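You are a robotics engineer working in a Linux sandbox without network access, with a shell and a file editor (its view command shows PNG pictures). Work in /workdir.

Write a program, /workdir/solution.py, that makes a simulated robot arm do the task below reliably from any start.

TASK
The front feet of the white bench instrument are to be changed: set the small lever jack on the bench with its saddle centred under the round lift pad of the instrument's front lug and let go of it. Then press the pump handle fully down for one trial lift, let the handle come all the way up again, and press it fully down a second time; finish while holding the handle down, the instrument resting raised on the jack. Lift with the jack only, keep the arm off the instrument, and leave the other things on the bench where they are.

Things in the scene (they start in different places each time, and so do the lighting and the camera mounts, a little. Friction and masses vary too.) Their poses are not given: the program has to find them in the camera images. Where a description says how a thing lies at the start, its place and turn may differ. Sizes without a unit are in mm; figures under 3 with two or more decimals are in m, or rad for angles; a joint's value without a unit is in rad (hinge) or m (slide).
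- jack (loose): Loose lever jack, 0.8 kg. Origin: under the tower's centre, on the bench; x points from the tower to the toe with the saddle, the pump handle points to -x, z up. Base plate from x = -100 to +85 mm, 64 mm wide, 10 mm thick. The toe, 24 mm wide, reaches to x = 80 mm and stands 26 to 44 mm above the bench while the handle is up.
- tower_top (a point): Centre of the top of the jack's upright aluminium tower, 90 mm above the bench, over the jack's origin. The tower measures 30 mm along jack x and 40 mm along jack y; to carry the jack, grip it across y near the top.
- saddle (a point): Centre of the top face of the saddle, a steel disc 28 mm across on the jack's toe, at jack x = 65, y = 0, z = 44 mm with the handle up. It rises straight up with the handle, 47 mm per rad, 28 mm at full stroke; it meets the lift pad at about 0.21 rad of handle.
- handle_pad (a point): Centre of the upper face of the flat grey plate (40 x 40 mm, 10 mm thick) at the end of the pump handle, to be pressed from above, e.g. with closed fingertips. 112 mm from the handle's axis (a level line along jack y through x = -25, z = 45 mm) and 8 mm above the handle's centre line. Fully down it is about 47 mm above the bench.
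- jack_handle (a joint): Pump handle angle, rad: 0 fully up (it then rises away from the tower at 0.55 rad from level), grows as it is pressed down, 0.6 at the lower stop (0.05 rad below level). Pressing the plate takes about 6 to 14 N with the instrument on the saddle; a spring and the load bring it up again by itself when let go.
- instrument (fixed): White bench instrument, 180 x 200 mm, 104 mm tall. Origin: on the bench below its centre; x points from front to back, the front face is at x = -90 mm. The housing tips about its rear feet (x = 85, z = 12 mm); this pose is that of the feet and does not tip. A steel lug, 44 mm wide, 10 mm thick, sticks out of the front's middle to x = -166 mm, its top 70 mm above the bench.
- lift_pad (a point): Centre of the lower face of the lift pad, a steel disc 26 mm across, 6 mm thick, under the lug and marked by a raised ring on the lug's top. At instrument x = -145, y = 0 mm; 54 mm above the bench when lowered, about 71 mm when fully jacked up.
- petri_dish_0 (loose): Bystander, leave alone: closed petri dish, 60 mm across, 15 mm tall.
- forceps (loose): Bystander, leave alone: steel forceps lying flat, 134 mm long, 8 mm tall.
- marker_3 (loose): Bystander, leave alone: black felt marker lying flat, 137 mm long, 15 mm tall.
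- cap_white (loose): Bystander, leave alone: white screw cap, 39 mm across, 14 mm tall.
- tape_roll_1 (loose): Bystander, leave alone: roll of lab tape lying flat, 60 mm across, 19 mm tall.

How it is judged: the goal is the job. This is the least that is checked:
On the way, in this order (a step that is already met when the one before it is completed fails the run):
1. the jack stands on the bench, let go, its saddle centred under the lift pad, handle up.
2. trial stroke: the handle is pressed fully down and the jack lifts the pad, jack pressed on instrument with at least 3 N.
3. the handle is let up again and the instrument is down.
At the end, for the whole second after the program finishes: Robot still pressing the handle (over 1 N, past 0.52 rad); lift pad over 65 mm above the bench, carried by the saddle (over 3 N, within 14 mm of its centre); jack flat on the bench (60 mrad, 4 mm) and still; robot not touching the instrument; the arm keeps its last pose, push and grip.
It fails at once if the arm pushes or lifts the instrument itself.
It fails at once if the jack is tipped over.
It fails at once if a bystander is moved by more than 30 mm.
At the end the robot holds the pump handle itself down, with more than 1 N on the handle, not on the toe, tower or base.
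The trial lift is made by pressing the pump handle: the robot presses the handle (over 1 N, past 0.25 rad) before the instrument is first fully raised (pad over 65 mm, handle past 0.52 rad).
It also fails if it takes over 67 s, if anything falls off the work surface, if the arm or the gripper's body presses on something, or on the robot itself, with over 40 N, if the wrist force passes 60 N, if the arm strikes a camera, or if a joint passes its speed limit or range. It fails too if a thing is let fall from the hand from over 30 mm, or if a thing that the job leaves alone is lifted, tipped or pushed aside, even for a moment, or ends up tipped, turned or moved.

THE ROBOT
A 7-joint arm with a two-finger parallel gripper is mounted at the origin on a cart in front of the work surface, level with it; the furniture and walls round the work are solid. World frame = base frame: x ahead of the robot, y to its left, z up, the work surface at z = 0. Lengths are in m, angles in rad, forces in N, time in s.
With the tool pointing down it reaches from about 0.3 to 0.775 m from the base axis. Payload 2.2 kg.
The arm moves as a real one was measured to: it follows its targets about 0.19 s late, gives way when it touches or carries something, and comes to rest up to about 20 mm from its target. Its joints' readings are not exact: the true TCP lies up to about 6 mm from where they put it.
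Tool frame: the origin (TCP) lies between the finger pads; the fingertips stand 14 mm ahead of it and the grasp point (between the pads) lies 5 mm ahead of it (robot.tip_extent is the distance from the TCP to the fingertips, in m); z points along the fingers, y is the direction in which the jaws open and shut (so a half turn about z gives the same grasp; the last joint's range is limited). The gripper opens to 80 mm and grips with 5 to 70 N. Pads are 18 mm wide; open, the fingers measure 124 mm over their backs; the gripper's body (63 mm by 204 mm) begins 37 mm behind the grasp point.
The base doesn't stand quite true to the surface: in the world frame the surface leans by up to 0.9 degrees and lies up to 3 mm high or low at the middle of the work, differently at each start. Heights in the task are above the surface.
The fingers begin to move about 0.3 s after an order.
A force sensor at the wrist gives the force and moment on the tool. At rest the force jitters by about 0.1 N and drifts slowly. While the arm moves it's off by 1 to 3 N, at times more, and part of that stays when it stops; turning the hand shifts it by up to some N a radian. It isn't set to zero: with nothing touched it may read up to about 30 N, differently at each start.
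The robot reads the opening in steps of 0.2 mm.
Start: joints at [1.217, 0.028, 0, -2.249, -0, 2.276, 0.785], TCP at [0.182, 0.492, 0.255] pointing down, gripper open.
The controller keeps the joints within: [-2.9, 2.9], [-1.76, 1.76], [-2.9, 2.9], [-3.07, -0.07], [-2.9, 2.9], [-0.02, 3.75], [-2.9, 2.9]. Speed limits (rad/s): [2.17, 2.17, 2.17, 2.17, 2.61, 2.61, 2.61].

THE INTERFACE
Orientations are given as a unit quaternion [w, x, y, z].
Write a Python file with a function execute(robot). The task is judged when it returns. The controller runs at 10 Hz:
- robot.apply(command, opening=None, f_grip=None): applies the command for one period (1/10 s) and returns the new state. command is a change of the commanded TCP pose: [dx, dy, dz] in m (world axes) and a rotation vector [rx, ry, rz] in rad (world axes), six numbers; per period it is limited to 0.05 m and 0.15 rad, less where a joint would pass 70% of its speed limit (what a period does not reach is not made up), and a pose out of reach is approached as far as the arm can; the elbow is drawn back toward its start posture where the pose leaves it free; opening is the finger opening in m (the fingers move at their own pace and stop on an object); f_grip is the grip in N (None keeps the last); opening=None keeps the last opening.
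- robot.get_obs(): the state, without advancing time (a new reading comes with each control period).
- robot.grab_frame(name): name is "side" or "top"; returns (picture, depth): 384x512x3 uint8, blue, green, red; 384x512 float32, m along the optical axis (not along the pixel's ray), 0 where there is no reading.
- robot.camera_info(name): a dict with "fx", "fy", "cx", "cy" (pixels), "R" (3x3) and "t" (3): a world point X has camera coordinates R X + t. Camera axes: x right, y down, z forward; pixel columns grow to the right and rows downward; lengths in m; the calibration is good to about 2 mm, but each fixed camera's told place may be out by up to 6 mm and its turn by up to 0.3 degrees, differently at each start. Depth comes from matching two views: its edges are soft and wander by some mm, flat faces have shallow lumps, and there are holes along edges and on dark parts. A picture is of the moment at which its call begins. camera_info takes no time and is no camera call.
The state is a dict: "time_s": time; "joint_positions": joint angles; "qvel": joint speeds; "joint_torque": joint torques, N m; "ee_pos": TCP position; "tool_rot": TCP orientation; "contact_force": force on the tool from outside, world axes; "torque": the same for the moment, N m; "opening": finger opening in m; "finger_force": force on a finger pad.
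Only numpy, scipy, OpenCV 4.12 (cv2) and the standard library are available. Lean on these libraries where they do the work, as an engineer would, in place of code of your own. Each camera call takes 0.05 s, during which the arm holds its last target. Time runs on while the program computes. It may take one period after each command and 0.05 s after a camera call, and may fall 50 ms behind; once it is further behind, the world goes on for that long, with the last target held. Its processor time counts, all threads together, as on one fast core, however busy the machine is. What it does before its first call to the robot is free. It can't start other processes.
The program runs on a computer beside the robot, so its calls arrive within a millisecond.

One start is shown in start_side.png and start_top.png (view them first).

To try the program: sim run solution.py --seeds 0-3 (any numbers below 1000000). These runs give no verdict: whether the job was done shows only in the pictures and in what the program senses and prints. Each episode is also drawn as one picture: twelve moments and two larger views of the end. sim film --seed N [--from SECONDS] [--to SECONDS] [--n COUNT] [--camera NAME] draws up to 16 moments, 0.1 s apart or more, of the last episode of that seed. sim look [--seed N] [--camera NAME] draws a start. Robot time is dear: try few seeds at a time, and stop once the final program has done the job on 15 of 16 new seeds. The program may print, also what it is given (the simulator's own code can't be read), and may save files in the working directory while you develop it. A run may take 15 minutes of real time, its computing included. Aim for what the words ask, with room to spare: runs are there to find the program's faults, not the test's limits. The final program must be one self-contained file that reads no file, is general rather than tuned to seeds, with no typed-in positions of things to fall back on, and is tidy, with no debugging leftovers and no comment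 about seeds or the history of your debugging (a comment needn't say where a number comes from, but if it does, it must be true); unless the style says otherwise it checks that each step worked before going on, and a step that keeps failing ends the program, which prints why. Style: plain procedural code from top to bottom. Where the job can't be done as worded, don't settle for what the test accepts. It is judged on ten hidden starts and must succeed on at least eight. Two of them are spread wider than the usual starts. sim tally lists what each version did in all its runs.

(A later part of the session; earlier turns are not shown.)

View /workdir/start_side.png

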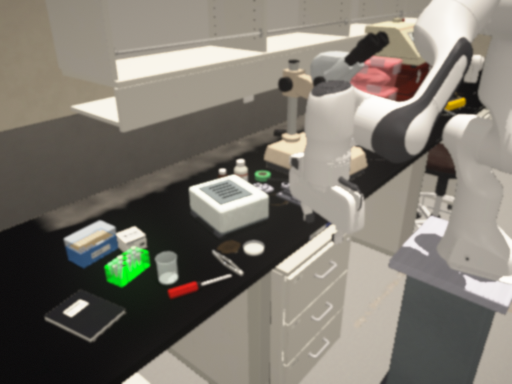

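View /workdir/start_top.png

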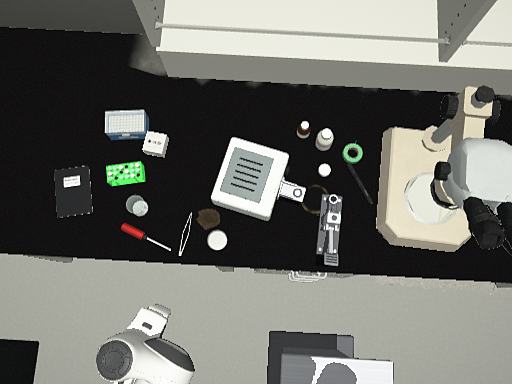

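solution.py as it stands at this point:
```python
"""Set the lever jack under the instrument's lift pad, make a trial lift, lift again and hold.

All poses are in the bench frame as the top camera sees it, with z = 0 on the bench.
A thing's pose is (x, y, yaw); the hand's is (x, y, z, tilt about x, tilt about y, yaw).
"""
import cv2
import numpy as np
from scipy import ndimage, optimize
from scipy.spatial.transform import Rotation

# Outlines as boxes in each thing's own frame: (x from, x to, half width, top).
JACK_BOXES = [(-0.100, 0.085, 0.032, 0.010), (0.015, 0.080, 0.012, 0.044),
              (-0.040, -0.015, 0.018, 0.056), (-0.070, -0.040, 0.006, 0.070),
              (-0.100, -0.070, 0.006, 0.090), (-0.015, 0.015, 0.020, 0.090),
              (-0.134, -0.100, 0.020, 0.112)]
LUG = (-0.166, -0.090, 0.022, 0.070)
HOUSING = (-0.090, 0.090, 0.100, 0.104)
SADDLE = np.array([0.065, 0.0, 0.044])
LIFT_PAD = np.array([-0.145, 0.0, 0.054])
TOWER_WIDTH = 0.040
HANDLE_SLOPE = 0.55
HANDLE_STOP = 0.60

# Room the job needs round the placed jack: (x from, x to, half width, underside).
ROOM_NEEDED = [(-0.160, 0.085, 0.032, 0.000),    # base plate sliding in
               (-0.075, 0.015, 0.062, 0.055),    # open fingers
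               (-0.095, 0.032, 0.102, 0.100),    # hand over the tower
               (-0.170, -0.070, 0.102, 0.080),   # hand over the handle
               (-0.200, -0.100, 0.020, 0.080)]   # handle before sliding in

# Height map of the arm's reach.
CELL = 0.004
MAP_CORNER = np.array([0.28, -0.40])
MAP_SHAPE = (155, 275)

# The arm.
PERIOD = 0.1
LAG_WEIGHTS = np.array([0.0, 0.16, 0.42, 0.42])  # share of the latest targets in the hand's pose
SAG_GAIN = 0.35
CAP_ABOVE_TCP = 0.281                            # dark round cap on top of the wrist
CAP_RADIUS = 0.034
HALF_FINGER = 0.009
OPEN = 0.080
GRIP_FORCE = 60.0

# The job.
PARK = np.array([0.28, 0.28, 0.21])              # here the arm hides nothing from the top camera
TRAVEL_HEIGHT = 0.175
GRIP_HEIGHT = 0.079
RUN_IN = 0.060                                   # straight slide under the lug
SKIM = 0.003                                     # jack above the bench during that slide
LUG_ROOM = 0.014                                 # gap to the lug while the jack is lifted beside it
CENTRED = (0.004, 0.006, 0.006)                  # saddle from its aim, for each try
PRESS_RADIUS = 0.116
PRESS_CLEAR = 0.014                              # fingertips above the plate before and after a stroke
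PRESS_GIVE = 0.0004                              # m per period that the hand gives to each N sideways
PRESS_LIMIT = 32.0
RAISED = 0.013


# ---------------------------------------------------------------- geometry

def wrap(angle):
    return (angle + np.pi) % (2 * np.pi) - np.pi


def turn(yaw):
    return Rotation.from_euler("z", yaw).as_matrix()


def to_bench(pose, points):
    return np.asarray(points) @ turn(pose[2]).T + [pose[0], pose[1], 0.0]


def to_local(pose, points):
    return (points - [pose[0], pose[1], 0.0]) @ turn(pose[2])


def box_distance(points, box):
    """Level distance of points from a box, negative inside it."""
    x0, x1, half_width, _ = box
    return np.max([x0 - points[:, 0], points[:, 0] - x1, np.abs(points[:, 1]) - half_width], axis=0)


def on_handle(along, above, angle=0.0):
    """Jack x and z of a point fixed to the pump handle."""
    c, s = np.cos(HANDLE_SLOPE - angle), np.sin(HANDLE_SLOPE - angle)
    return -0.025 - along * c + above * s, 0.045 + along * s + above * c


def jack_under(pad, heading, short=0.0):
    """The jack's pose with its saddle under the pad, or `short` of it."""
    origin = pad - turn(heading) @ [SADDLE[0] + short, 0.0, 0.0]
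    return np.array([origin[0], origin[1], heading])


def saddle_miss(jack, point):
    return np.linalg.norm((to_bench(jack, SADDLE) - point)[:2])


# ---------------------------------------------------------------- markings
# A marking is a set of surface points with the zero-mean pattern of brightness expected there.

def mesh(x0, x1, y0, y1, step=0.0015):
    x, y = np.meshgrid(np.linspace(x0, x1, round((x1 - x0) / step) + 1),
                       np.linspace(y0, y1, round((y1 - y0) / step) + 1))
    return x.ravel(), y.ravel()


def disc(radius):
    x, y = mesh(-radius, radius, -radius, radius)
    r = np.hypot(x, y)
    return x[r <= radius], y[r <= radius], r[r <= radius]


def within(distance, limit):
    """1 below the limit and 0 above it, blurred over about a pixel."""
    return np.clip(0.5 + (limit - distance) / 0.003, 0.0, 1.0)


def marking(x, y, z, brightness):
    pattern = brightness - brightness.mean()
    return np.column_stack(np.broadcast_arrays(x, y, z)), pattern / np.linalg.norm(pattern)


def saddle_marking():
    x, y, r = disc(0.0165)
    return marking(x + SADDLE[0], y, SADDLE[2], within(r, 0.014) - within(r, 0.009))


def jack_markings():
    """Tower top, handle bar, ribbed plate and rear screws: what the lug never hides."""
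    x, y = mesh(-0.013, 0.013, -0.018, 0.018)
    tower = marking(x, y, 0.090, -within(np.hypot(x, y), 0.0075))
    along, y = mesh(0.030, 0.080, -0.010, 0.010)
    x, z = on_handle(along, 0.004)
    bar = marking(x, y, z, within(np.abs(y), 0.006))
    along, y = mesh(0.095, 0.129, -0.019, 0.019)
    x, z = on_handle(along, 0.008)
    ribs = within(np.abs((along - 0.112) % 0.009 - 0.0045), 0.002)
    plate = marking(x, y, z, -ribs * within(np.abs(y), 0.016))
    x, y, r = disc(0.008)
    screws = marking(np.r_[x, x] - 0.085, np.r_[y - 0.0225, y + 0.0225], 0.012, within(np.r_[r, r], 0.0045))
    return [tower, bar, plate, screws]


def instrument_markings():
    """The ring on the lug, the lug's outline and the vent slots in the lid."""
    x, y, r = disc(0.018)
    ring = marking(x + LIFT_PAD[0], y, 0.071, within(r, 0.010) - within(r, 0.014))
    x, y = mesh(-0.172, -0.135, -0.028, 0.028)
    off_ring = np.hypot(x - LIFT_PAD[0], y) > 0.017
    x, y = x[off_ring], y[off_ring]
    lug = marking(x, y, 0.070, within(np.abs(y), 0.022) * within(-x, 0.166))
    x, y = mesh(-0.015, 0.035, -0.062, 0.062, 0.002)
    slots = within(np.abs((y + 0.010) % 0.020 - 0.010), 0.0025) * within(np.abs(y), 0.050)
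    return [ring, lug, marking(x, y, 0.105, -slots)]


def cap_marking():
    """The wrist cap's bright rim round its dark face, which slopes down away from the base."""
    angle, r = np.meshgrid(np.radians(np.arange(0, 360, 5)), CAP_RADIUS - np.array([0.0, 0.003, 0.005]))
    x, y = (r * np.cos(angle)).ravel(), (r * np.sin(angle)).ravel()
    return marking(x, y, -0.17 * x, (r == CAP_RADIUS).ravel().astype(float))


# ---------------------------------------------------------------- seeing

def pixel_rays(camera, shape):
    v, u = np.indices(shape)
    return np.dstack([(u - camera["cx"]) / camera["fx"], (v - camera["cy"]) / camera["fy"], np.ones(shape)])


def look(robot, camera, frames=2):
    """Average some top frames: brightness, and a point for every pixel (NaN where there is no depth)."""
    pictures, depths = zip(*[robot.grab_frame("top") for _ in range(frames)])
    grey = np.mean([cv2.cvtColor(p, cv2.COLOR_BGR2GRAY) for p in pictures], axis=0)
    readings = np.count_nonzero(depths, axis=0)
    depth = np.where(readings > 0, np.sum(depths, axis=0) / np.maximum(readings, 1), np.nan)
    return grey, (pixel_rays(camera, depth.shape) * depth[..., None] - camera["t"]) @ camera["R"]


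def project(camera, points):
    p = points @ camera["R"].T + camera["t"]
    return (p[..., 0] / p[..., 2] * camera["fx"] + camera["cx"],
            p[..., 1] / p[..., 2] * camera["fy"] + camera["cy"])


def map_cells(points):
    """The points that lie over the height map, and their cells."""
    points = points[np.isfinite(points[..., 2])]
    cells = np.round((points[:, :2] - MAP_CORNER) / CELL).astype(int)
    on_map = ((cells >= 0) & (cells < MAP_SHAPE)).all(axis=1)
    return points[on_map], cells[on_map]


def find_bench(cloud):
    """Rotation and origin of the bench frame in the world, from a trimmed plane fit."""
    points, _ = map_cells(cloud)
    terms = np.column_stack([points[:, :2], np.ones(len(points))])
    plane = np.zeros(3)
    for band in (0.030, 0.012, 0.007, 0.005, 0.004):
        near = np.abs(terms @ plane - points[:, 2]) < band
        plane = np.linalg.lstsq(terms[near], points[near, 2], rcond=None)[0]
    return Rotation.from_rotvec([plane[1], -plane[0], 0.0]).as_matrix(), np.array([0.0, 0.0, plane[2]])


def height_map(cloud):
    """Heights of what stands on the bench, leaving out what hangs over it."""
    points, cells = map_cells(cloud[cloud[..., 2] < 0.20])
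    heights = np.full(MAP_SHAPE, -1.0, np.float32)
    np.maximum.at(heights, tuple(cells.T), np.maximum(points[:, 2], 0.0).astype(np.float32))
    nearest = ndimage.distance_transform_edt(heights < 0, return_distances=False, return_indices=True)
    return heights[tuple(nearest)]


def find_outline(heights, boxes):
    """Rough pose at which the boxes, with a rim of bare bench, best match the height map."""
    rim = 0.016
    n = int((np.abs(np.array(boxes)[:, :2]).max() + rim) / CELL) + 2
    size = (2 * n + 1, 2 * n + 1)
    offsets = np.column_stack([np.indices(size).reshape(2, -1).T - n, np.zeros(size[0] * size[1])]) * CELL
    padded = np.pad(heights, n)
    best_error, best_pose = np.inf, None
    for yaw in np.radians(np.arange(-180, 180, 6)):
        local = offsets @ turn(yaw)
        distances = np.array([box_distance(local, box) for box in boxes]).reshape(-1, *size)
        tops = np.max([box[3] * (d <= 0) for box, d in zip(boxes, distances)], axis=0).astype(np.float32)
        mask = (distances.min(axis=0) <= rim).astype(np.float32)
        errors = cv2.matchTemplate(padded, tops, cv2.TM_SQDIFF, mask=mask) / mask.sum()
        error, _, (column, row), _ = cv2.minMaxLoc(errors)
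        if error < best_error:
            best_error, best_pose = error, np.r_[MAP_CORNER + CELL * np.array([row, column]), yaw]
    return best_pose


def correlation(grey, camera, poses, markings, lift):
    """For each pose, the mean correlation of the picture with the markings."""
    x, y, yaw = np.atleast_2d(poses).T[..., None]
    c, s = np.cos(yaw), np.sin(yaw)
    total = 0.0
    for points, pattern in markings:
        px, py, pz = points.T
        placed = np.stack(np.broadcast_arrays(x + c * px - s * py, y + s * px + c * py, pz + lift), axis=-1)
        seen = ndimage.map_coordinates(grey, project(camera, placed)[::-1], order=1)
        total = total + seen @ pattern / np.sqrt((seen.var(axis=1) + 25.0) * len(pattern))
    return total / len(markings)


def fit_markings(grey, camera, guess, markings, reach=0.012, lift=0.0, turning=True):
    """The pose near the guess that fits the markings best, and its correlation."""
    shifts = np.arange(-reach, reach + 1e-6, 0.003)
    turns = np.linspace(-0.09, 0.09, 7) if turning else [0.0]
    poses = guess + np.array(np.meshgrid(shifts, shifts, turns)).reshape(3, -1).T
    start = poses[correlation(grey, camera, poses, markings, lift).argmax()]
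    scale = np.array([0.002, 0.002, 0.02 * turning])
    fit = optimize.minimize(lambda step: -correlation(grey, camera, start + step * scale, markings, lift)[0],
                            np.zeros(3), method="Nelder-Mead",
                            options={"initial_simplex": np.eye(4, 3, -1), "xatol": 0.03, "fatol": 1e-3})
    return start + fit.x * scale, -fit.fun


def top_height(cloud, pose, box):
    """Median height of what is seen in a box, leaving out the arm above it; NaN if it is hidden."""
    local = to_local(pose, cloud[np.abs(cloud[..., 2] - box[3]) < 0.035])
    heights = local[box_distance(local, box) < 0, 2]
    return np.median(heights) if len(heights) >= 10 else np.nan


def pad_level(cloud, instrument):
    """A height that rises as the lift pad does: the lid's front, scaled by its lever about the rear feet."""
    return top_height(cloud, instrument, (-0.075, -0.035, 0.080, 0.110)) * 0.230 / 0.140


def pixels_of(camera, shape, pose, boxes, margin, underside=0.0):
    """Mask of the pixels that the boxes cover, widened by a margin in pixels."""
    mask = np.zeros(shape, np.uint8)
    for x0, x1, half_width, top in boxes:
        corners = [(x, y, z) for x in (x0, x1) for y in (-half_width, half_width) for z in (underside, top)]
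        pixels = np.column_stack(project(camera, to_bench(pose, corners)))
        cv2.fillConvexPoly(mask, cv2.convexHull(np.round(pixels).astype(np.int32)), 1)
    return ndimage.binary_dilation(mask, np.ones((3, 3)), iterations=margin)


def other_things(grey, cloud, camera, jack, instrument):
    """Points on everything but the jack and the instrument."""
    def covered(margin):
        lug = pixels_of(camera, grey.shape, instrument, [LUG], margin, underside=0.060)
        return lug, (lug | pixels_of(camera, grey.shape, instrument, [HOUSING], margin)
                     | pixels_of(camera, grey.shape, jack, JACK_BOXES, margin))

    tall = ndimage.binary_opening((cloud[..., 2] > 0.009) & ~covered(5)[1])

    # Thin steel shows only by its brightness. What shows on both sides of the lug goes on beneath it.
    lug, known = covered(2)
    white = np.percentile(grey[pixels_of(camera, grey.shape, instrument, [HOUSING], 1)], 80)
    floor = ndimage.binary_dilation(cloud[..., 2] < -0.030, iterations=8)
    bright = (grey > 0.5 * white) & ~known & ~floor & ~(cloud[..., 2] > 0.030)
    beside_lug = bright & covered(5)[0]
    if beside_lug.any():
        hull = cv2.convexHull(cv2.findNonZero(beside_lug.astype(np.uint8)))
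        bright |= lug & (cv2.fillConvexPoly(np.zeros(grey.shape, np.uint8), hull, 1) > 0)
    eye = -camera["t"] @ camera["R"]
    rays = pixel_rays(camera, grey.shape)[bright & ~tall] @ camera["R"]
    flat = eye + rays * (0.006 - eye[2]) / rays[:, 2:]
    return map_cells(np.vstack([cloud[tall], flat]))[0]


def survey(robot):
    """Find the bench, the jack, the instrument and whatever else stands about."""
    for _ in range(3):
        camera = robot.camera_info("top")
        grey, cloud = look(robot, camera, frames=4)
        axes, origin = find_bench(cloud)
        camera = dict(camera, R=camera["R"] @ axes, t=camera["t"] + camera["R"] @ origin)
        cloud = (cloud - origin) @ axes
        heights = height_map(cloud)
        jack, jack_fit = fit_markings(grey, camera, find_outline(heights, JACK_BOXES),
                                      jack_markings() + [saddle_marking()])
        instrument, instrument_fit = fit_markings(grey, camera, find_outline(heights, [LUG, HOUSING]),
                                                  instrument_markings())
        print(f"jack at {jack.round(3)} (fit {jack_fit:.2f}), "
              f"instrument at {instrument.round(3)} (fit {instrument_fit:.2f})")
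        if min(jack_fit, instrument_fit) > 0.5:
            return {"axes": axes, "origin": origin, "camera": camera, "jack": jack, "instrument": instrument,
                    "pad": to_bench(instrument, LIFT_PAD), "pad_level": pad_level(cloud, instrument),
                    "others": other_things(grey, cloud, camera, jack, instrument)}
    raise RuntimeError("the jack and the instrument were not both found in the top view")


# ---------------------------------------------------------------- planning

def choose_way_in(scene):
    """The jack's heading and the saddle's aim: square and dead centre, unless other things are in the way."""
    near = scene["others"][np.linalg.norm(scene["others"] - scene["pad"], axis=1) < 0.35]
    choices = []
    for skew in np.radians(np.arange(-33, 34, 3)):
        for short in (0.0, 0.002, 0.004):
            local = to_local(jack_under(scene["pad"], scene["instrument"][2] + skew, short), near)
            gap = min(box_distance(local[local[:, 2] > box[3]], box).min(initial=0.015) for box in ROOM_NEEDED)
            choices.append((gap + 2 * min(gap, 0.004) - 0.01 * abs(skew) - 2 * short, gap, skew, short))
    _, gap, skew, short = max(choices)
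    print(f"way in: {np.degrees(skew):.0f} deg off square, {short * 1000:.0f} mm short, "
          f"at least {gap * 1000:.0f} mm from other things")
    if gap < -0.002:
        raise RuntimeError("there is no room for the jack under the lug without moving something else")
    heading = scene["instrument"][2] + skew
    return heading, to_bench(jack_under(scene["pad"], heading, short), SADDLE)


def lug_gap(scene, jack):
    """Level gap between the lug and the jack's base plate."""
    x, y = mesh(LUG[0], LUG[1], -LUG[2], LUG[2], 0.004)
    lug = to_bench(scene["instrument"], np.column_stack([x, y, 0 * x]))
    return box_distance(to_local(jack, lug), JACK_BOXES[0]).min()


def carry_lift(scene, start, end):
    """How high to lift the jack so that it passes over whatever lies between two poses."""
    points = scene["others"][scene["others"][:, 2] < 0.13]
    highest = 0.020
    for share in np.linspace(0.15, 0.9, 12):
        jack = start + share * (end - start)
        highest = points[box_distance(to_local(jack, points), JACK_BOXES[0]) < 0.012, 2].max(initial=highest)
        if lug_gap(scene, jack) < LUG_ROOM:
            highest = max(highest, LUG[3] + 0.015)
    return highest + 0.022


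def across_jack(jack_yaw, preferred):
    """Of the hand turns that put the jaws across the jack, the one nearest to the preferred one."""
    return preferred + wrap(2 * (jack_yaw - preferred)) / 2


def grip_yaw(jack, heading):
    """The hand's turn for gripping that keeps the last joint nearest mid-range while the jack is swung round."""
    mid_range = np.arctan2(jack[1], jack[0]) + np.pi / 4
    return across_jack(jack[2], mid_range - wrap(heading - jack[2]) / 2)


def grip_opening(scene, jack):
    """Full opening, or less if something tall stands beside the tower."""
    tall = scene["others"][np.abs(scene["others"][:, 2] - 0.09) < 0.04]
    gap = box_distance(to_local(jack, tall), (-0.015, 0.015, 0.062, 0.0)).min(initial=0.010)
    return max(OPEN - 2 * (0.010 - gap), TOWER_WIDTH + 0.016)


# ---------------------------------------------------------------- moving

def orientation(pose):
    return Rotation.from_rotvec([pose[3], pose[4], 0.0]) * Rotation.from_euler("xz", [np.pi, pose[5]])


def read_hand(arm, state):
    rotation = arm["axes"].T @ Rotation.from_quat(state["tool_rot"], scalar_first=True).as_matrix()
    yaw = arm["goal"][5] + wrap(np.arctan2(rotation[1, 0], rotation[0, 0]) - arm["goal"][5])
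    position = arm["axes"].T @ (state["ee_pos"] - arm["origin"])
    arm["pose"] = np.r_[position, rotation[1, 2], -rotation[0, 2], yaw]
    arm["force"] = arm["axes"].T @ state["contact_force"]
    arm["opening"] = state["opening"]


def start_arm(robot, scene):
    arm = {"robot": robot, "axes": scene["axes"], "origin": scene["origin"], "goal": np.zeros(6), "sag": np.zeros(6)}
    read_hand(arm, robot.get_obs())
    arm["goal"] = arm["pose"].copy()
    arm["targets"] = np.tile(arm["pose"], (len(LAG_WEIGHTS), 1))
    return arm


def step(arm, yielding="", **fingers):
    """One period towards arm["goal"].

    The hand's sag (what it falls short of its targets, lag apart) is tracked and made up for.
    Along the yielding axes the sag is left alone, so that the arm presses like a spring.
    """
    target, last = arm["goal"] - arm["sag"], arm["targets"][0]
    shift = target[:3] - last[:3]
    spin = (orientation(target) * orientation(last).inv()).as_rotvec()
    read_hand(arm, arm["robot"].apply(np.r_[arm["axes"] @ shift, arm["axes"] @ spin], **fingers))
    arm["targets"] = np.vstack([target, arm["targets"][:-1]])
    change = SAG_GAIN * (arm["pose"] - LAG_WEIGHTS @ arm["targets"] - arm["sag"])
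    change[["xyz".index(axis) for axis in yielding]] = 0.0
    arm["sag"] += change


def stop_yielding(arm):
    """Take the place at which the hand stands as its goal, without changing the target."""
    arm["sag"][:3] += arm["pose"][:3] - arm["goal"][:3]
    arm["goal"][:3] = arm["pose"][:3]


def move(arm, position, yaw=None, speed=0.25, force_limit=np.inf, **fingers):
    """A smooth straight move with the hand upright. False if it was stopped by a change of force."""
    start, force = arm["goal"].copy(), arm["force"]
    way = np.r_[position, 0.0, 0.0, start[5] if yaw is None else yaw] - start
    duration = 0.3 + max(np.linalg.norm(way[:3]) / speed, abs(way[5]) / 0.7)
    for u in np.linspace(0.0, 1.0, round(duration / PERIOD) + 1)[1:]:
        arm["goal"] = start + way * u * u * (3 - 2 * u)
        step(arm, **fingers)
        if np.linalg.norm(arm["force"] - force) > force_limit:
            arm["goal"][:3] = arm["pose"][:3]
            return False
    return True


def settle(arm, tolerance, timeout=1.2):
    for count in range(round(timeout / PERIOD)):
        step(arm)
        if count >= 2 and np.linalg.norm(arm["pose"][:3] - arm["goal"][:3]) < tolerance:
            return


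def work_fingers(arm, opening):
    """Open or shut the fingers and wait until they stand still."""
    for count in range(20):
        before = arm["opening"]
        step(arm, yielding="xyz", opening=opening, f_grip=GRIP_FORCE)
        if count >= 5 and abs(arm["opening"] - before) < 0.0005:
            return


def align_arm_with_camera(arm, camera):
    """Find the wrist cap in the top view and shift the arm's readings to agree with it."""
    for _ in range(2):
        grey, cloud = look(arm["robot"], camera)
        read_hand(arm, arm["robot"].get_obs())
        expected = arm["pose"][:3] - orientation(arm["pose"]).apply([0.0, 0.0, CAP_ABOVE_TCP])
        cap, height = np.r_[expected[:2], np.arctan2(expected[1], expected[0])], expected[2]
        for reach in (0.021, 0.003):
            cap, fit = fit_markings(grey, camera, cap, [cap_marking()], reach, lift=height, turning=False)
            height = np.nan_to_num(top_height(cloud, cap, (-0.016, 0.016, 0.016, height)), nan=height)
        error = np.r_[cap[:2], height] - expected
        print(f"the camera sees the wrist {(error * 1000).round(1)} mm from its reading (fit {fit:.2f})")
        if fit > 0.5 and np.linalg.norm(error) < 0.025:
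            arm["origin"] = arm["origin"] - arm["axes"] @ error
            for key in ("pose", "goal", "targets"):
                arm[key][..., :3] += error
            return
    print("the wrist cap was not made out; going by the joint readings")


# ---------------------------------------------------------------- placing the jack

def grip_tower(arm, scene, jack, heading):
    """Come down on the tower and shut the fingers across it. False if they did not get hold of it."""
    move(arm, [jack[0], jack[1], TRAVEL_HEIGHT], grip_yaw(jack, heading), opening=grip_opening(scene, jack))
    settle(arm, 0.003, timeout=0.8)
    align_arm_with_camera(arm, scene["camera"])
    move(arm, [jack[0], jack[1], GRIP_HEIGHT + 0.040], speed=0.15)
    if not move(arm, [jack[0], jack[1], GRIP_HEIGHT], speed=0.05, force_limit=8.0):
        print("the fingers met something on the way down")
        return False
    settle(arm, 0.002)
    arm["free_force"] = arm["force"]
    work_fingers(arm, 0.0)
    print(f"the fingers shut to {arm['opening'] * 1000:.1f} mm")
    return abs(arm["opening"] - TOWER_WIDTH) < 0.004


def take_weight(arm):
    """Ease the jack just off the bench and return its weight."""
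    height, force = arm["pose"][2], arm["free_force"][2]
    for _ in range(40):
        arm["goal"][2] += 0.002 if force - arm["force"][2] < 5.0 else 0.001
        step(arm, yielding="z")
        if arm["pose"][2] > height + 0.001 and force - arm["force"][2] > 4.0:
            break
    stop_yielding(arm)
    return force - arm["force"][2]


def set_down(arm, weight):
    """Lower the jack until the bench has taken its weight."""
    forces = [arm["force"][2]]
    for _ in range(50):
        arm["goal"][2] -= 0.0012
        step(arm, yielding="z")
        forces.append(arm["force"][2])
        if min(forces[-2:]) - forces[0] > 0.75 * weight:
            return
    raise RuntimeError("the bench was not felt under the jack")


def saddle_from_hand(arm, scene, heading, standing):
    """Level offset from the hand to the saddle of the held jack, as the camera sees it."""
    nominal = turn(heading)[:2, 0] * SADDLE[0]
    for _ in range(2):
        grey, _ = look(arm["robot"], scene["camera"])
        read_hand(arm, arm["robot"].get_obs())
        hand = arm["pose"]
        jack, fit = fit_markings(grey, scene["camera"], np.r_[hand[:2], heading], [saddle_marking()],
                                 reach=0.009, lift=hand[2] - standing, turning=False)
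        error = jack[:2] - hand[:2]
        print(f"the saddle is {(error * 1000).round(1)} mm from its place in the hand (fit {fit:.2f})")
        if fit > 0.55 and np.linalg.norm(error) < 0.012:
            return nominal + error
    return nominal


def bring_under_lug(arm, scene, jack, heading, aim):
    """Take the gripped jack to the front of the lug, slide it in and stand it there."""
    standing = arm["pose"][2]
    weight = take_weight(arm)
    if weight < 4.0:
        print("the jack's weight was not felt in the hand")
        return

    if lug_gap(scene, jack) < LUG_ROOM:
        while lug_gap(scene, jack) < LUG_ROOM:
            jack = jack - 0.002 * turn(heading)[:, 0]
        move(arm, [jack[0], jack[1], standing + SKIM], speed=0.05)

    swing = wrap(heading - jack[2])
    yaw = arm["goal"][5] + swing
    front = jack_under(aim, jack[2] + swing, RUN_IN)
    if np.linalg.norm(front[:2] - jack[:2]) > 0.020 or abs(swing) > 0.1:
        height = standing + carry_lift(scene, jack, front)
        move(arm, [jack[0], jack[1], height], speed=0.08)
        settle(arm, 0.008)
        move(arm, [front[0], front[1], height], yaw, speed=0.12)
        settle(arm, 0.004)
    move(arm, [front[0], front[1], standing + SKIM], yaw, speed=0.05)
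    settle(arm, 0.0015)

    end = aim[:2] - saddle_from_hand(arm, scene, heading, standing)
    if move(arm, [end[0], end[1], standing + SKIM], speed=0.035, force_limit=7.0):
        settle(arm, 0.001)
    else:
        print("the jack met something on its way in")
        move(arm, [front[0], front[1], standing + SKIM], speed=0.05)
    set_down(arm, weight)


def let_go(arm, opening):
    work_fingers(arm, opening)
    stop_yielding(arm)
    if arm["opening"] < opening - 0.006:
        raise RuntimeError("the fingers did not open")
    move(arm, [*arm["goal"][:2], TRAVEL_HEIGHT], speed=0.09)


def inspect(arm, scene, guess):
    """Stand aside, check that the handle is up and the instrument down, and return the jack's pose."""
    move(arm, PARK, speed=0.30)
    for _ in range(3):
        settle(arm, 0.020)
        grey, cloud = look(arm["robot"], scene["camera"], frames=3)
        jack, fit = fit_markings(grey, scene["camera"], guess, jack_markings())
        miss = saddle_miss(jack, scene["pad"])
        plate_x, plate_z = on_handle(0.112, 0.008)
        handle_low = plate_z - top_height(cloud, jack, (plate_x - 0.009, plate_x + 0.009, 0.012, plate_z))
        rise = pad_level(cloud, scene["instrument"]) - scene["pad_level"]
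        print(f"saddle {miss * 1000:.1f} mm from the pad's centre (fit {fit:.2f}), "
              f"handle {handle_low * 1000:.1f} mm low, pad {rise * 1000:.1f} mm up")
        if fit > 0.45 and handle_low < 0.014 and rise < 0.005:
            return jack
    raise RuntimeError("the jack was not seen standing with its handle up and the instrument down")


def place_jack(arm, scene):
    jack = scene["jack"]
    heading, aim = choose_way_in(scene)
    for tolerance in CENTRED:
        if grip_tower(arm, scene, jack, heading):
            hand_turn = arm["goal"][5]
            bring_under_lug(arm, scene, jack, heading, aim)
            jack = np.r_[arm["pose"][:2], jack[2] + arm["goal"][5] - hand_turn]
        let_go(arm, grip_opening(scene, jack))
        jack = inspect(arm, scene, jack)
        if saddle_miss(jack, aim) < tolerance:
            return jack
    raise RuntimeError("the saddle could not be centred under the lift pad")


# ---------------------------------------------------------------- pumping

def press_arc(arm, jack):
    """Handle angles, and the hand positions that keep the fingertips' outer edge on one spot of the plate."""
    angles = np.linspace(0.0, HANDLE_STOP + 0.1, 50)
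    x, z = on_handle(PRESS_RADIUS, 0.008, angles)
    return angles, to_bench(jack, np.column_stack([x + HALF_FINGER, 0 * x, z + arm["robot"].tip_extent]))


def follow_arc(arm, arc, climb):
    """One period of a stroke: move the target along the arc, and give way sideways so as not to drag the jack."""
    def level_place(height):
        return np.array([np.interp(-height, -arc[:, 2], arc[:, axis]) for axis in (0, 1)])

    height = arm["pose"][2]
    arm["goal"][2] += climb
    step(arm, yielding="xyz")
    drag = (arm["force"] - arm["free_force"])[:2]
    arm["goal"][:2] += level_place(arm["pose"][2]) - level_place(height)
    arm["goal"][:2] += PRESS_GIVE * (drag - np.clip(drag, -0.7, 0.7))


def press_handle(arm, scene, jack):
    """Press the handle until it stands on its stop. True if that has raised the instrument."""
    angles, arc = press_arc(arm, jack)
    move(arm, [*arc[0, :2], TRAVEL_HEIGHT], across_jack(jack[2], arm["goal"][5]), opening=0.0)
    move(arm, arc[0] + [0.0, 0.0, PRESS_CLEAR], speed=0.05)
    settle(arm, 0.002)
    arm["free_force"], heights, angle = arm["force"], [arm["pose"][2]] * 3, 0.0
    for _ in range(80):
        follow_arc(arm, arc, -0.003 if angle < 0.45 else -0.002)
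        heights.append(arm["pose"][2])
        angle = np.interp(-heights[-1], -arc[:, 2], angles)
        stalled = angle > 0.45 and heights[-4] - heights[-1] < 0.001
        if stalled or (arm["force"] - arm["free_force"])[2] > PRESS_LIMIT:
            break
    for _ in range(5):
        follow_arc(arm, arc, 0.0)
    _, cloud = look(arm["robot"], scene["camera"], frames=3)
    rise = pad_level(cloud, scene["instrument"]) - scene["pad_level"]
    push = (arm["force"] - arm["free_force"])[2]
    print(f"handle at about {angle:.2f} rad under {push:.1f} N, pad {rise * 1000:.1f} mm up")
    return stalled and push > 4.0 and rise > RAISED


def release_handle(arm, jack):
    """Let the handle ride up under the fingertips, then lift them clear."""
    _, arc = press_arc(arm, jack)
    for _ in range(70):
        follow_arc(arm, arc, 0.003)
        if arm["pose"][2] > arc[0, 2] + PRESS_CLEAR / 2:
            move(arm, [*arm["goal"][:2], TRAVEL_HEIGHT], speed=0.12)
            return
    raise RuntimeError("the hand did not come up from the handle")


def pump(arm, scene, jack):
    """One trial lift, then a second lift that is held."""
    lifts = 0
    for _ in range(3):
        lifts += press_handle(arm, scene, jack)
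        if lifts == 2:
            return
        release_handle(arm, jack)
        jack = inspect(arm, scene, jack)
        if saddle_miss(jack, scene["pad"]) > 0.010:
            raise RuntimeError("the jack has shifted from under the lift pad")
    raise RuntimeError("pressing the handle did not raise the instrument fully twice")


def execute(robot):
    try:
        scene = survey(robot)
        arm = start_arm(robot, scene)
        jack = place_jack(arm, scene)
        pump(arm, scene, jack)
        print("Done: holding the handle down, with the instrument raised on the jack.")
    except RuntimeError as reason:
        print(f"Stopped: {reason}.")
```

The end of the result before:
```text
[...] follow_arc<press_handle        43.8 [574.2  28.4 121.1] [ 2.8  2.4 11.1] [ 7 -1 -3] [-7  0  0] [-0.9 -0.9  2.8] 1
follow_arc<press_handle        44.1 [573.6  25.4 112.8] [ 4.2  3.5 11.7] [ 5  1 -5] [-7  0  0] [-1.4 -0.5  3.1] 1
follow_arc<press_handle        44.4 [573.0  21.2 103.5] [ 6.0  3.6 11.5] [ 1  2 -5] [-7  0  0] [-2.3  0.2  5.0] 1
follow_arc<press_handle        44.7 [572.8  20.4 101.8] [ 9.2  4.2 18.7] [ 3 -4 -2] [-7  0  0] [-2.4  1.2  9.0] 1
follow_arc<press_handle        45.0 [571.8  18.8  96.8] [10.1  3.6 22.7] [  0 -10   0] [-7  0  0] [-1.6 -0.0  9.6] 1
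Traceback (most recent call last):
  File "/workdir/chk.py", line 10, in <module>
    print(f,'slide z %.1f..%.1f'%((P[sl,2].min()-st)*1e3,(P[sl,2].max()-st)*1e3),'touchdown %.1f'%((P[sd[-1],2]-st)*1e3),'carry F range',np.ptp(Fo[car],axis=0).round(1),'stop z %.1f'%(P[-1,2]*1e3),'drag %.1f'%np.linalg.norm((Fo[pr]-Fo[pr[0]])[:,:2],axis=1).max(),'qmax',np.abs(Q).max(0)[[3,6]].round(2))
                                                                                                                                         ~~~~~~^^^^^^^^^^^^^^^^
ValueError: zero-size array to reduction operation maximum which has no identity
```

```bash
cd /workdir; python3 - <<'E'
s=open('solution.py').read()
s=s.replace('''    arm = {"robot": robot, "axes": scene["axes"], "origin": scene["origin"], "goal": np.zeros(6), "sag": np.zeros(6)}
''','''    """The arm's state: the wanted pose ("goal"), the latest targets sent, and the latest readings."""
    arm = {"robot": robot, "axes": scene["axes"], "origin": scene["origin"],
           "goal": np.zeros(6), "sag": np.zeros(6)}
''')
s=s.replace('''def place_jack(arm, scene):
''','''def place_jack(arm, scene):
    """Stand the jack under the lift pad, let go and check; returns its pose."""
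''')
s=s.replace('''def settle(arm, tolerance, timeout=1.2):
''','''def settle(arm, tolerance, timeout=1.2):
    """Keep making up for the sag until the hand is at its goal or the time is up."""
''')
s=s.replace("PRESS_RADIUS = 0.116\n","PRESS_RADIUS = 0.116                             # from the handle's axis\n")
s=s.replace("RAISED = 0.013\n","RAISED = 0.013                                   # least rise of the pad that counts as a lift\n")
open('solution.py','w').write(s)
E
sed -n '1,60p;175,620p' solution.py; awk 'length>120' solution.py
```

```text
"""Set the lever jack under the instrument's lift pad, make a trial lift, lift again and hold.

All poses are in the bench frame as the top camera sees it, with z = 0 on the bench.
A thing's pose is (x, y, yaw); the hand's is (x, y, z, tilt about x, tilt about y, yaw).
"""
import cv2
import numpy as np
from scipy import ndimage, optimize
from scipy.spatial.transform import Rotation

# Outlines as boxes in each thing's own frame: (x from, x to, half width, top).
JACK_BOXES = [(-0.100, 0.085, 0.032, 0.010), (0.015, 0.080, 0.012, 0.044),
              (-0.040, -0.015, 0.018, 0.056), (-0.070, -0.040, 0.006, 0.070),
              (-0.100, -0.070, 0.006, 0.090), (-0.015, 0.015, 0.020, 0.090),
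              (-0.134, -0.100, 0.020, 0.112)]
LUG = (-0.166, -0.090, 0.022, 0.070)
HOUSING = (-0.090, 0.090, 0.100, 0.104)
SADDLE = np.array([0.065, 0.0, 0.044])
LIFT_PAD = np.array([-0.145, 0.0, 0.054])
TOWER_WIDTH = 0.040
HANDLE_SLOPE = 0.55
HANDLE_STOP = 0.60

# Room the job needs round the placed jack: (x from, x to, half width, underside).
ROOM_NEEDED = [(-0.160, 0.085, 0.032, 0.000),    # base plate sliding in
               (-0.075, 0.015, 0.062, 0.055),    # open fingers
               (-0.095, 0.032, 0.102, 0.100),    # hand over the tower
               (-0.170, -0.070, 0.102, 0.080),   # hand over the handle
               (-0.200, -0.100, 0.020, 0.080)]   # handle before sliding in

# Height map of the arm's reach.
CELL = 0.004
MAP_CORNER = np.array([0.28, -0.40])
MAP_SHAPE = (155, 275)

# The arm.
PERIOD = 0.1
LAG_WEIGHTS = np.array([0.0, 0.16, 0.42, 0.42])  # share of the latest targets in the hand's pose
SAG_GAIN = 0.35
CAP_ABOVE_TCP = 0.281                            # dark round cap on top of the wrist
CAP_RADIUS = 0.034
HALF_FINGER = 0.009
OPEN = 0.080
GRIP_FORCE = 60.0

# The job.
PARK = np.array([0.28, 0.28, 0.21])              # here the arm hides nothing from the top camera
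TRAVEL_HEIGHT = 0.175
GRIP_HEIGHT = 0.079
RUN_IN = 0.060                                   # straight slide under the lug
SKIM = 0.003                                     # jack above the bench during that slide
LUG_ROOM = 0.014                                 # gap to the lug while the jack is lifted beside it
CENTRED = (0.004, 0.006, 0.006)                  # saddle from its aim, for each try
PRESS_RADIUS = 0.116                             # from the handle's axis
PRESS_CLEAR = 0.014                              # fingertips above the plate before and after a stroke
PRESS_GIVE = 0.0004                              # m per period that the hand gives to each N sideways
PRESS_LIMIT = 32.0
RAISED = 0.013                                   # least rise of the pad that counts as a lift


    """Average some top frames: brightness, and a point for every pixel (NaN where there is no depth)."""
    pictures, depths = zip(*[robot.grab_frame("top") for _ in range(frames)])
    grey = np.mean([cv2.cvtColor(p, cv2.COLOR_BGR2GRAY) for p in pictures], axis=0)
    readings = np.count_nonzero(depths, axis=0)
    depth = np.where(readings > 0, np.sum(depths, axis=0) / np.maximum(readings, 1), np.nan)
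    return grey, (pixel_rays(camera, depth.shape) * depth[..., None] - camera["t"]) @ camera["R"]


def project(camera, points):
    p = points @ camera["R"].T + camera["t"]
    return (p[..., 0] / p[..., 2] * camera["fx"] + camera["cx"],
            p[..., 1] / p[..., 2] * camera["fy"] + camera["cy"])


def map_cells(points):
    """The points that lie over the height map, and their cells."""
    points = points[np.isfinite(points[..., 2])]
    cells = np.round((points[:, :2] - MAP_CORNER) / CELL).astype(int)
    on_map = ((cells >= 0) & (cells < MAP_SHAPE)).all(axis=1)
    return points[on_map], cells[on_map]


def find_bench(cloud):
    """Rotation and origin of the bench frame in the world, from a trimmed plane fit."""
    points, _ = map_cells(cloud)
    terms = np.column_stack([points[:, :2], np.ones(len(points))])
    plane = np.zeros(3)
    for band in (0.030, 0.012, 0.007, 0.005, 0.004):
        near = np.abs(terms @ plane - points[:, 2]) < band
        plane = np.linalg.lstsq(terms[near], points[near, 2], rcond=None)[0]
    return Rotation.from_rotvec([plane[1], -plane[0], 0.0]).as_matrix(), np.array([0.0, 0.0, plane[2]])


def height_map(cloud):
    """Heights of what stands on the bench, leaving out what hangs over it."""
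    points, cells = map_cells(cloud[cloud[..., 2] < 0.20])
    heights = np.full(MAP_SHAPE, -1.0, np.float32)
    np.maximum.at(heights, tuple(cells.T), np.maximum(points[:, 2], 0.0).astype(np.float32))
    nearest = ndimage.distance_transform_edt(heights < 0, return_distances=False, return_indices=True)
    return heights[tuple(nearest)]


def find_outline(heights, boxes):
    """Rough pose at which the boxes, with a rim of bare bench, best match the height map."""
    rim = 0.016
    n = int((np.abs(np.array(boxes)[:, :2]).max() + rim) / CELL) + 2
    size = (2 * n + 1, 2 * n + 1)
    offsets = np.column_stack([np.indices(size).reshape(2, -1).T - n, np.zeros(size[0] * size[1])]) * CELL
    padded = np.pad(heights, n)
    best_error, best_pose = np.inf, None
    for yaw in np.radians(np.arange(-180, 180, 6)):
        local = offsets @ turn(yaw)
        distances = np.array([box_distance(local, box) for box in boxes]).reshape(-1, *size)
        tops = np.max([box[3] * (d <= 0) for box, d in zip(boxes, distances)], axis=0).astype(np.float32)
        mask = (distances.min(axis=0) <= rim).astype(np.float32)
        errors = cv2.matchTemplate(padded, tops, cv2.TM_SQDIFF, mask=mask) / mask.sum()
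        error, _, (column, row), _ = cv2.minMaxLoc(errors)
        if error < best_error:
            best_error, best_pose = error, np.r_[MAP_CORNER + CELL * np.array([row, column]), yaw]
    return best_pose


def correlation(grey, camera, poses, markings, lift):
    """For each pose, the mean correlation of the picture with the markings."""
    x, y, yaw = np.atleast_2d(poses).T[..., None]
    c, s = np.cos(yaw), np.sin(yaw)
    total = 0.0
    for points, pattern in markings:
        px, py, pz = points.T
        placed = np.stack(np.broadcast_arrays(x + c * px - s * py, y + s * px + c * py, pz + lift), axis=-1)
        seen = ndimage.map_coordinates(grey, project(camera, placed)[::-1], order=1)
        total = total + seen @ pattern / np.sqrt((seen.var(axis=1) + 25.0) * len(pattern))
    return total / len(markings)


def fit_markings(grey, camera, guess, markings, reach=0.012, lift=0.0, turning=True):
    """The pose near the guess that fits the markings best, and its correlation."""
    shifts = np.arange(-reach, reach + 1e-6, 0.003)
    turns = np.linspace(-0.09, 0.09, 7) if turning else [0.0]
    poses = guess + np.array(np.meshgrid(shifts, shifts, turns)).reshape(3, -1).T
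    start = poses[correlation(grey, camera, poses, markings, lift).argmax()]
    scale = np.array([0.002, 0.002, 0.02 * turning])
    fit = optimize.minimize(lambda step: -correlation(grey, camera, start + step * scale, markings, lift)[0],
                            np.zeros(3), method="Nelder-Mead",
                            options={"initial_simplex": np.eye(4, 3, -1), "xatol": 0.03, "fatol": 1e-3})
    return start + fit.x * scale, -fit.fun


def top_height(cloud, pose, box):
    """Median height of what is seen in a box, leaving out the arm above it; NaN if it is hidden."""
    local = to_local(pose, cloud[np.abs(cloud[..., 2] - box[3]) < 0.035])
    heights = local[box_distance(local, box) < 0, 2]
    return np.median(heights) if len(heights) >= 10 else np.nan


def pad_level(cloud, instrument):
    """A height that rises as the lift pad does: the lid's front, scaled by its lever about the rear feet."""
    return top_height(cloud, instrument, (-0.075, -0.035, 0.080, 0.110)) * 0.230 / 0.140


def pixels_of(camera, shape, pose, boxes, margin, underside=0.0):
    """Mask of the pixels that the boxes cover, widened by a margin in pixels."""
    mask = np.zeros(shape, np.uint8)
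    for x0, x1, half_width, top in boxes:
        corners = [(x, y, z) for x in (x0, x1) for y in (-half_width, half_width) for z in (underside, top)]
        pixels = np.column_stack(project(camera, to_bench(pose, corners)))
        cv2.fillConvexPoly(mask, cv2.convexHull(np.round(pixels).astype(np.int32)), 1)
    return ndimage.binary_dilation(mask, np.ones((3, 3)), iterations=margin)


def other_things(grey, cloud, camera, jack, instrument):
    """Points on everything but the jack and the instrument."""
    def covered(margin):
        lug = pixels_of(camera, grey.shape, instrument, [LUG], margin, underside=0.060)
        return lug, (lug | pixels_of(camera, grey.shape, instrument, [HOUSING], margin)
                     | pixels_of(camera, grey.shape, jack, JACK_BOXES, margin))

    tall = ndimage.binary_opening((cloud[..., 2] > 0.009) & ~covered(5)[1])

    # Thin steel shows only by its brightness. What shows on both sides of the lug goes on beneath it.
    lug, known = covered(2)
    white = np.percentile(grey[pixels_of(camera, grey.shape, instrument, [HOUSING], 1)], 80)
    floor = ndimage.binary_dilation(cloud[..., 2] < -0.030, iterations=8)
    bright = (grey > 0.5 * white) & ~known & ~floor & ~(cloud[..., 2] > 0.030)
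    beside_lug = bright & covered(5)[0]
    if beside_lug.any():
        hull = cv2.convexHull(cv2.findNonZero(beside_lug.astype(np.uint8)))
        bright |= lug & (cv2.fillConvexPoly(np.zeros(grey.shape, np.uint8), hull, 1) > 0)
    eye = -camera["t"] @ camera["R"]
    rays = pixel_rays(camera, grey.shape)[bright & ~tall] @ camera["R"]
    flat = eye + rays * (0.006 - eye[2]) / rays[:, 2:]
    return map_cells(np.vstack([cloud[tall], flat]))[0]


def survey(robot):
    """Find the bench, the jack, the instrument and whatever else stands about."""
    for _ in range(3):
        camera = robot.camera_info("top")
        grey, cloud = look(robot, camera, frames=4)
        axes, origin = find_bench(cloud)
        camera = dict(camera, R=camera["R"] @ axes, t=camera["t"] + camera["R"] @ origin)
        cloud = (cloud - origin) @ axes
        heights = height_map(cloud)
        jack, jack_fit = fit_markings(grey, camera, find_outline(heights, JACK_BOXES),
                                      jack_markings() + [saddle_marking()])
        instrument, instrument_fit = fit_markings(grey, camera, find_outline(heights, [LUG, HOUSING]),
                                                  instrument_markings())
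        print(f"jack at {jack.round(3)} (fit {jack_fit:.2f}), "
              f"instrument at {instrument.round(3)} (fit {instrument_fit:.2f})")
        if min(jack_fit, instrument_fit) > 0.5:
            return {"axes": axes, "origin": origin, "camera": camera, "jack": jack, "instrument": instrument,
                    "pad": to_bench(instrument, LIFT_PAD), "pad_level": pad_level(cloud, instrument),
                    "others": other_things(grey, cloud, camera, jack, instrument)}
    raise RuntimeError("the jack and the instrument were not both found in the top view")


# ---------------------------------------------------------------- planning

def choose_way_in(scene):
    """The jack's heading and the saddle's aim: square and dead centre, unless other things are in the way."""
    near = scene["others"][np.linalg.norm(scene["others"] - scene["pad"], axis=1) < 0.35]
    choices = []
    for skew in np.radians(np.arange(-33, 34, 3)):
        for short in (0.0, 0.002, 0.004):
            local = to_local(jack_under(scene["pad"], scene["instrument"][2] + skew, short), near)
            gap = min(box_distance(local[local[:, 2] > box[3]], box).min(initial=0.015) for box in ROOM_NEEDED)
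            choices.append((gap + 2 * min(gap, 0.004) - 0.01 * abs(skew) - 2 * short, gap, skew, short))
    _, gap, skew, short = max(choices)
    print(f"way in: {np.degrees(skew):.0f} deg off square, {short * 1000:.0f} mm short, "
          f"at least {gap * 1000:.0f} mm from other things")
    if gap < -0.002:
        raise RuntimeError("there is no room for the jack under the lug without moving something else")
    heading = scene["instrument"][2] + skew
    return heading, to_bench(jack_under(scene["pad"], heading, short), SADDLE)


def lug_gap(scene, jack):
    """Level gap between the lug and the jack's base plate."""
    x, y = mesh(LUG[0], LUG[1], -LUG[2], LUG[2], 0.004)
    lug = to_bench(scene["instrument"], np.column_stack([x, y, 0 * x]))
    return box_distance(to_local(jack, lug), JACK_BOXES[0]).min()


def carry_lift(scene, start, end):
    """How high to lift the jack so that it passes over whatever lies between two poses."""
    points = scene["others"][scene["others"][:, 2] < 0.13]
    highest = 0.020
    for share in np.linspace(0.15, 0.9, 12):
        jack = start + share * (end - start)
        highest = points[box_distance(to_local(jack, points), JACK_BOXES[0]) < 0.012, 2].max(initial=highest)
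        if lug_gap(scene, jack) < LUG_ROOM:
            highest = max(highest, LUG[3] + 0.015)
    return highest + 0.022


def across_jack(jack_yaw, preferred):
    """Of the hand turns that put the jaws across the jack, the one nearest to the preferred one."""
    return preferred + wrap(2 * (jack_yaw - preferred)) / 2


def grip_yaw(jack, heading):
    """The hand's turn for gripping that keeps the last joint nearest mid-range while the jack is swung round."""
    mid_range = np.arctan2(jack[1], jack[0]) + np.pi / 4
    return across_jack(jack[2], mid_range - wrap(heading - jack[2]) / 2)


def grip_opening(scene, jack):
    """Full opening, or less if something tall stands beside the tower."""
    tall = scene["others"][np.abs(scene["others"][:, 2] - 0.09) < 0.04]
    gap = box_distance(to_local(jack, tall), (-0.015, 0.015, 0.062, 0.0)).min(initial=0.010)
    return max(OPEN - 2 * (0.010 - gap), TOWER_WIDTH + 0.016)


# ---------------------------------------------------------------- moving

def orientation(pose):
    return Rotation.from_rotvec([pose[3], pose[4], 0.0]) * Rotation.from_euler("xz", [np.pi, pose[5]])


def read_hand(arm, state):
    rotation = arm["axes"].T @ Rotation.from_quat(state["tool_rot"], scalar_first=True).as_matrix()
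    yaw = arm["goal"][5] + wrap(np.arctan2(rotation[1, 0], rotation[0, 0]) - arm["goal"][5])
    position = arm["axes"].T @ (state["ee_pos"] - arm["origin"])
    arm["pose"] = np.r_[position, rotation[1, 2], -rotation[0, 2], yaw]
    arm["force"] = arm["axes"].T @ state["contact_force"]
    arm["opening"] = state["opening"]


def start_arm(robot, scene):
    """The arm's state: the wanted pose ("goal"), the latest targets sent, and the latest readings."""
    arm = {"robot": robot, "axes": scene["axes"], "origin": scene["origin"],
           "goal": np.zeros(6), "sag": np.zeros(6)}
    read_hand(arm, robot.get_obs())
    arm["goal"] = arm["pose"].copy()
    arm["targets"] = np.tile(arm["pose"], (len(LAG_WEIGHTS), 1))
    return arm


def step(arm, yielding="", **fingers):
    """One period towards arm["goal"].

    The hand's sag (what it falls short of its targets, lag apart) is tracked and made up for.
    Along the yielding axes the sag is left alone, so that the arm presses like a spring.
    """
    target, last = arm["goal"] - arm["sag"], arm["targets"][0]
    shift = target[:3] - last[:3]
    spin = (orientation(target) * orientation(last).inv()).as_rotvec()
    read_hand(arm, arm["robot"].apply(np.r_[arm["axes"] @ shift, arm["axes"] @ spin], **fingers))
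    arm["targets"] = np.vstack([target, arm["targets"][:-1]])
    change = SAG_GAIN * (arm["pose"] - LAG_WEIGHTS @ arm["targets"] - arm["sag"])
    change[["xyz".index(axis) for axis in yielding]] = 0.0
    arm["sag"] += change


def stop_yielding(arm):
    """Take the place at which the hand stands as its goal, without changing the target."""
    arm["sag"][:3] += arm["pose"][:3] - arm["goal"][:3]
    arm["goal"][:3] = arm["pose"][:3]


def move(arm, position, yaw=None, speed=0.25, force_limit=np.inf, **fingers):
    """A smooth straight move with the hand upright. False if it was stopped by a change of force."""
    start, force = arm["goal"].copy(), arm["force"]
    way = np.r_[position, 0.0, 0.0, start[5] if yaw is None else yaw] - start
    duration = 0.3 + max(np.linalg.norm(way[:3]) / speed, abs(way[5]) / 0.7)
    for u in np.linspace(0.0, 1.0, round(duration / PERIOD) + 1)[1:]:
        arm["goal"] = start + way * u * u * (3 - 2 * u)
        step(arm, **fingers)
        if np.linalg.norm(arm["force"] - force) > force_limit:
            arm["goal"][:3] = arm["pose"][:3]
            return False
    return True


def settle(arm, tolerance, timeout=1.2):
    """Keep making up for the sag until the hand is at its goal or the time is up."""
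    for count in range(round(timeout / PERIOD)):
        step(arm)
        if count >= 2 and np.linalg.norm(arm["pose"][:3] - arm["goal"][:3]) < tolerance:
            return


def work_fingers(arm, opening):
    """Open or shut the fingers and wait until they stand still."""
    for count in range(20):
        before = arm["opening"]
        step(arm, yielding="xyz", opening=opening, f_grip=GRIP_FORCE)
        if count >= 5 and abs(arm["opening"] - before) < 0.0005:
            return


def align_arm_with_camera(arm, camera):
    """Find the wrist cap in the top view and shift the arm's readings to agree with it."""
    for _ in range(2):
        grey, cloud = look(arm["robot"], camera)
        read_hand(arm, arm["robot"].get_obs())
        expected = arm["pose"][:3] - orientation(arm["pose"]).apply([0.0, 0.0, CAP_ABOVE_TCP])
        cap, height = np.r_[expected[:2], np.arctan2(expected[1], expected[0])], expected[2]
        for reach in (0.021, 0.003):
            cap, fit = fit_markings(grey, camera, cap, [cap_marking()], reach, lift=height, turning=False)
            height = np.nan_to_num(top_height(cloud, cap, (-0.016, 0.016, 0.016, height)), nan=height)
        error = np.r_[cap[:2], height] - expected
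        print(f"the camera sees the wrist {(error * 1000).round(1)} mm from its reading (fit {fit:.2f})")
        if fit > 0.5 and np.linalg.norm(error) < 0.025:
            arm["origin"] = arm["origin"] - arm["axes"] @ error
            for key in ("pose", "goal", "targets"):
                arm[key][..., :3] += error
            return
    print("the wrist cap was not made out; going by the joint readings")


# ---------------------------------------------------------------- placing the jack

def grip_tower(arm, scene, jack, heading):
    """Come down on the tower and shut the fingers across it. False if they did not get hold of it."""
    move(arm, [jack[0], jack[1], TRAVEL_HEIGHT], grip_yaw(jack, heading), opening=grip_opening(scene, jack))
    settle(arm, 0.003, timeout=0.8)
    align_arm_with_camera(arm, scene["camera"])
    move(arm, [jack[0], jack[1], GRIP_HEIGHT + 0.040], speed=0.15)
    if not move(arm, [jack[0], jack[1], GRIP_HEIGHT], speed=0.05, force_limit=8.0):
        print("the fingers met something on the way down")
        return False
    settle(arm, 0.002)
    arm["free_force"] = arm["force"]
    work_fingers(arm, 0.0)
    print(f"the fingers shut to {arm['opening'] * 1000:.1f} mm")
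    return abs(arm["opening"] - TOWER_WIDTH) < 0.004


def take_weight(arm):
    """Ease the jack just off the bench and return its weight."""
    height, force = arm["pose"][2], arm["free_force"][2]
    for _ in range(40):
        arm["goal"][2] += 0.002 if force - arm["force"][2] < 5.0 else 0.001
        step(arm, yielding="z")
        if arm["pose"][2] > height + 0.001 and force - arm["force"][2] > 4.0:
            break
    stop_yielding(arm)
    return force - arm["force"][2]


def set_down(arm, weight):
    """Lower the jack until the bench has taken its weight."""
    forces = [arm["force"][2]]
    for _ in range(50):
        arm["goal"][2] -= 0.0012
        step(arm, yielding="z")
        forces.append(arm["force"][2])
        if min(forces[-2:]) - forces[0] > 0.75 * weight:
            return
    raise RuntimeError("the bench was not felt under the jack")


def saddle_from_hand(arm, scene, heading, standing):
    """Level offset from the hand to the saddle of the held jack, as the camera sees it."""
    nominal = turn(heading)[:2, 0] * SADDLE[0]
    for _ in range(2):
        grey, _ = look(arm["robot"], scene["camera"])
        read_hand(arm, arm["robot"].get_obs())
        hand = arm["pose"]
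        jack, fit = fit_markings(grey, scene["camera"], np.r_[hand[:2], heading], [saddle_marking()],
                                 reach=0.009, lift=hand[2] - standing, turning=False)
        error = jack[:2] - hand[:2]
        print(f"the saddle is {(error * 1000).round(1)} mm from its place in the hand (fit {fit:.2f})")
        if fit > 0.55 and np.linalg.norm(error) < 0.012:
            return nominal + error
    return nominal


def bring_under_lug(arm, scene, jack, heading, aim):
    """Take the gripped jack to the front of the lug, slide it in and stand it there."""
    standing = arm["pose"][2]
    weight = take_weight(arm)
    if weight < 4.0:
        print("the jack's weight was not felt in the hand")
        return

    if lug_gap(scene, jack) < LUG_ROOM:
        while lug_gap(scene, jack) < LUG_ROOM:
            jack = jack - 0.002 * turn(heading)[:, 0]
        move(arm, [jack[0], jack[1], standing + SKIM], speed=0.05)

    swing = wrap(heading - jack[2])
    yaw = arm["goal"][5] + swing
    front = jack_under(aim, jack[2] + swing, RUN_IN)
    if np.linalg.norm(front[:2] - jack[:2]) > 0.020 or abs(swing) > 0.1:
        height = standing + carry_lift(scene, jack, front)
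        move(arm, [jack[0], jack[1], height], speed=0.08)
        settle(arm, 0.008)
        move(arm, [front[0], front[1], height], yaw, speed=0.12)
        settle(arm, 0.004)
    move(arm, [front[0], front[1], standing + SKIM], yaw, speed=0.05)
    settle(arm, 0.0015)

    end = aim[:2] - saddle_from_hand(arm, scene, heading, standing)
    if move(arm, [end[0], end[1], standing + SKIM], speed=0.035, force_limit=7.0):
        settle(arm, 0.001)
    else:
        print("the jack met something on its way in")
        move(arm, [front[0], front[1], standing + SKIM], speed=0.05)
    set_down(arm, weight)


def let_go(arm, opening):
    work_fingers(arm, opening)
    stop_yielding(arm)
    if arm["opening"] < opening - 0.006:
        raise RuntimeError("the fingers did not open")
    move(arm, [*arm["goal"][:2], TRAVEL_HEIGHT], speed=0.09)


def inspect(arm, scene, guess):
    """Stand aside, check that the handle is up and the instrument down, and return the jack's pose."""
    move(arm, PARK, speed=0.30)
    for _ in range(3):
        settle(arm, 0.020)
        grey, cloud = look(arm["robot"], scene["camera"], frames=3)
        jack, fit = fit_markings(grey, scene["camera"], guess, jack_markings())
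        miss = saddle_miss(jack, scene["pad"])
        plate_x, plate_z = on_handle(0.112, 0.008)
        handle_low = plate_z - top_height(cloud, jack, (plate_x - 0.009, plate_x + 0.009, 0.012, plate_z))
        rise = pad_level(cloud, scene["instrument"]) - scene["pad_level"]
        print(f"saddle {miss * 1000:.1f} mm from the pad's centre (fit {fit:.2f}), "
              f"handle {handle_low * 1000:.1f} mm low, pad {rise * 1000:.1f} mm up")
        if fit > 0.45 and handle_low < 0.014 and rise < 0.005:
            return jack
    raise RuntimeError("the jack was not seen standing with its handle up and the instrument down")


def place_jack(arm, scene):
    """Stand the jack under the lift pad, let go and check; returns its pose."""
    jack = scene["jack"]
    heading, aim = choose_way_in(scene)
    for tolerance in CENTRED:
        if grip_tower(arm, scene, jack, heading):
            hand_turn = arm["goal"][5]
            bring_under_lug(arm, scene, jack, heading, aim)
            jack = np.r_[arm["pose"][:2], jack[2] + arm["goal"][5] - hand_turn]
        let_go(arm, grip_opening(scene, jack))
        jack = inspect(arm, scene, jack)
        if saddle_miss(jack, aim) < tolerance:
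            return jack
    raise RuntimeError("the saddle could not be centred under the lift pad")


# ---------------------------------------------------------------- pumping
```

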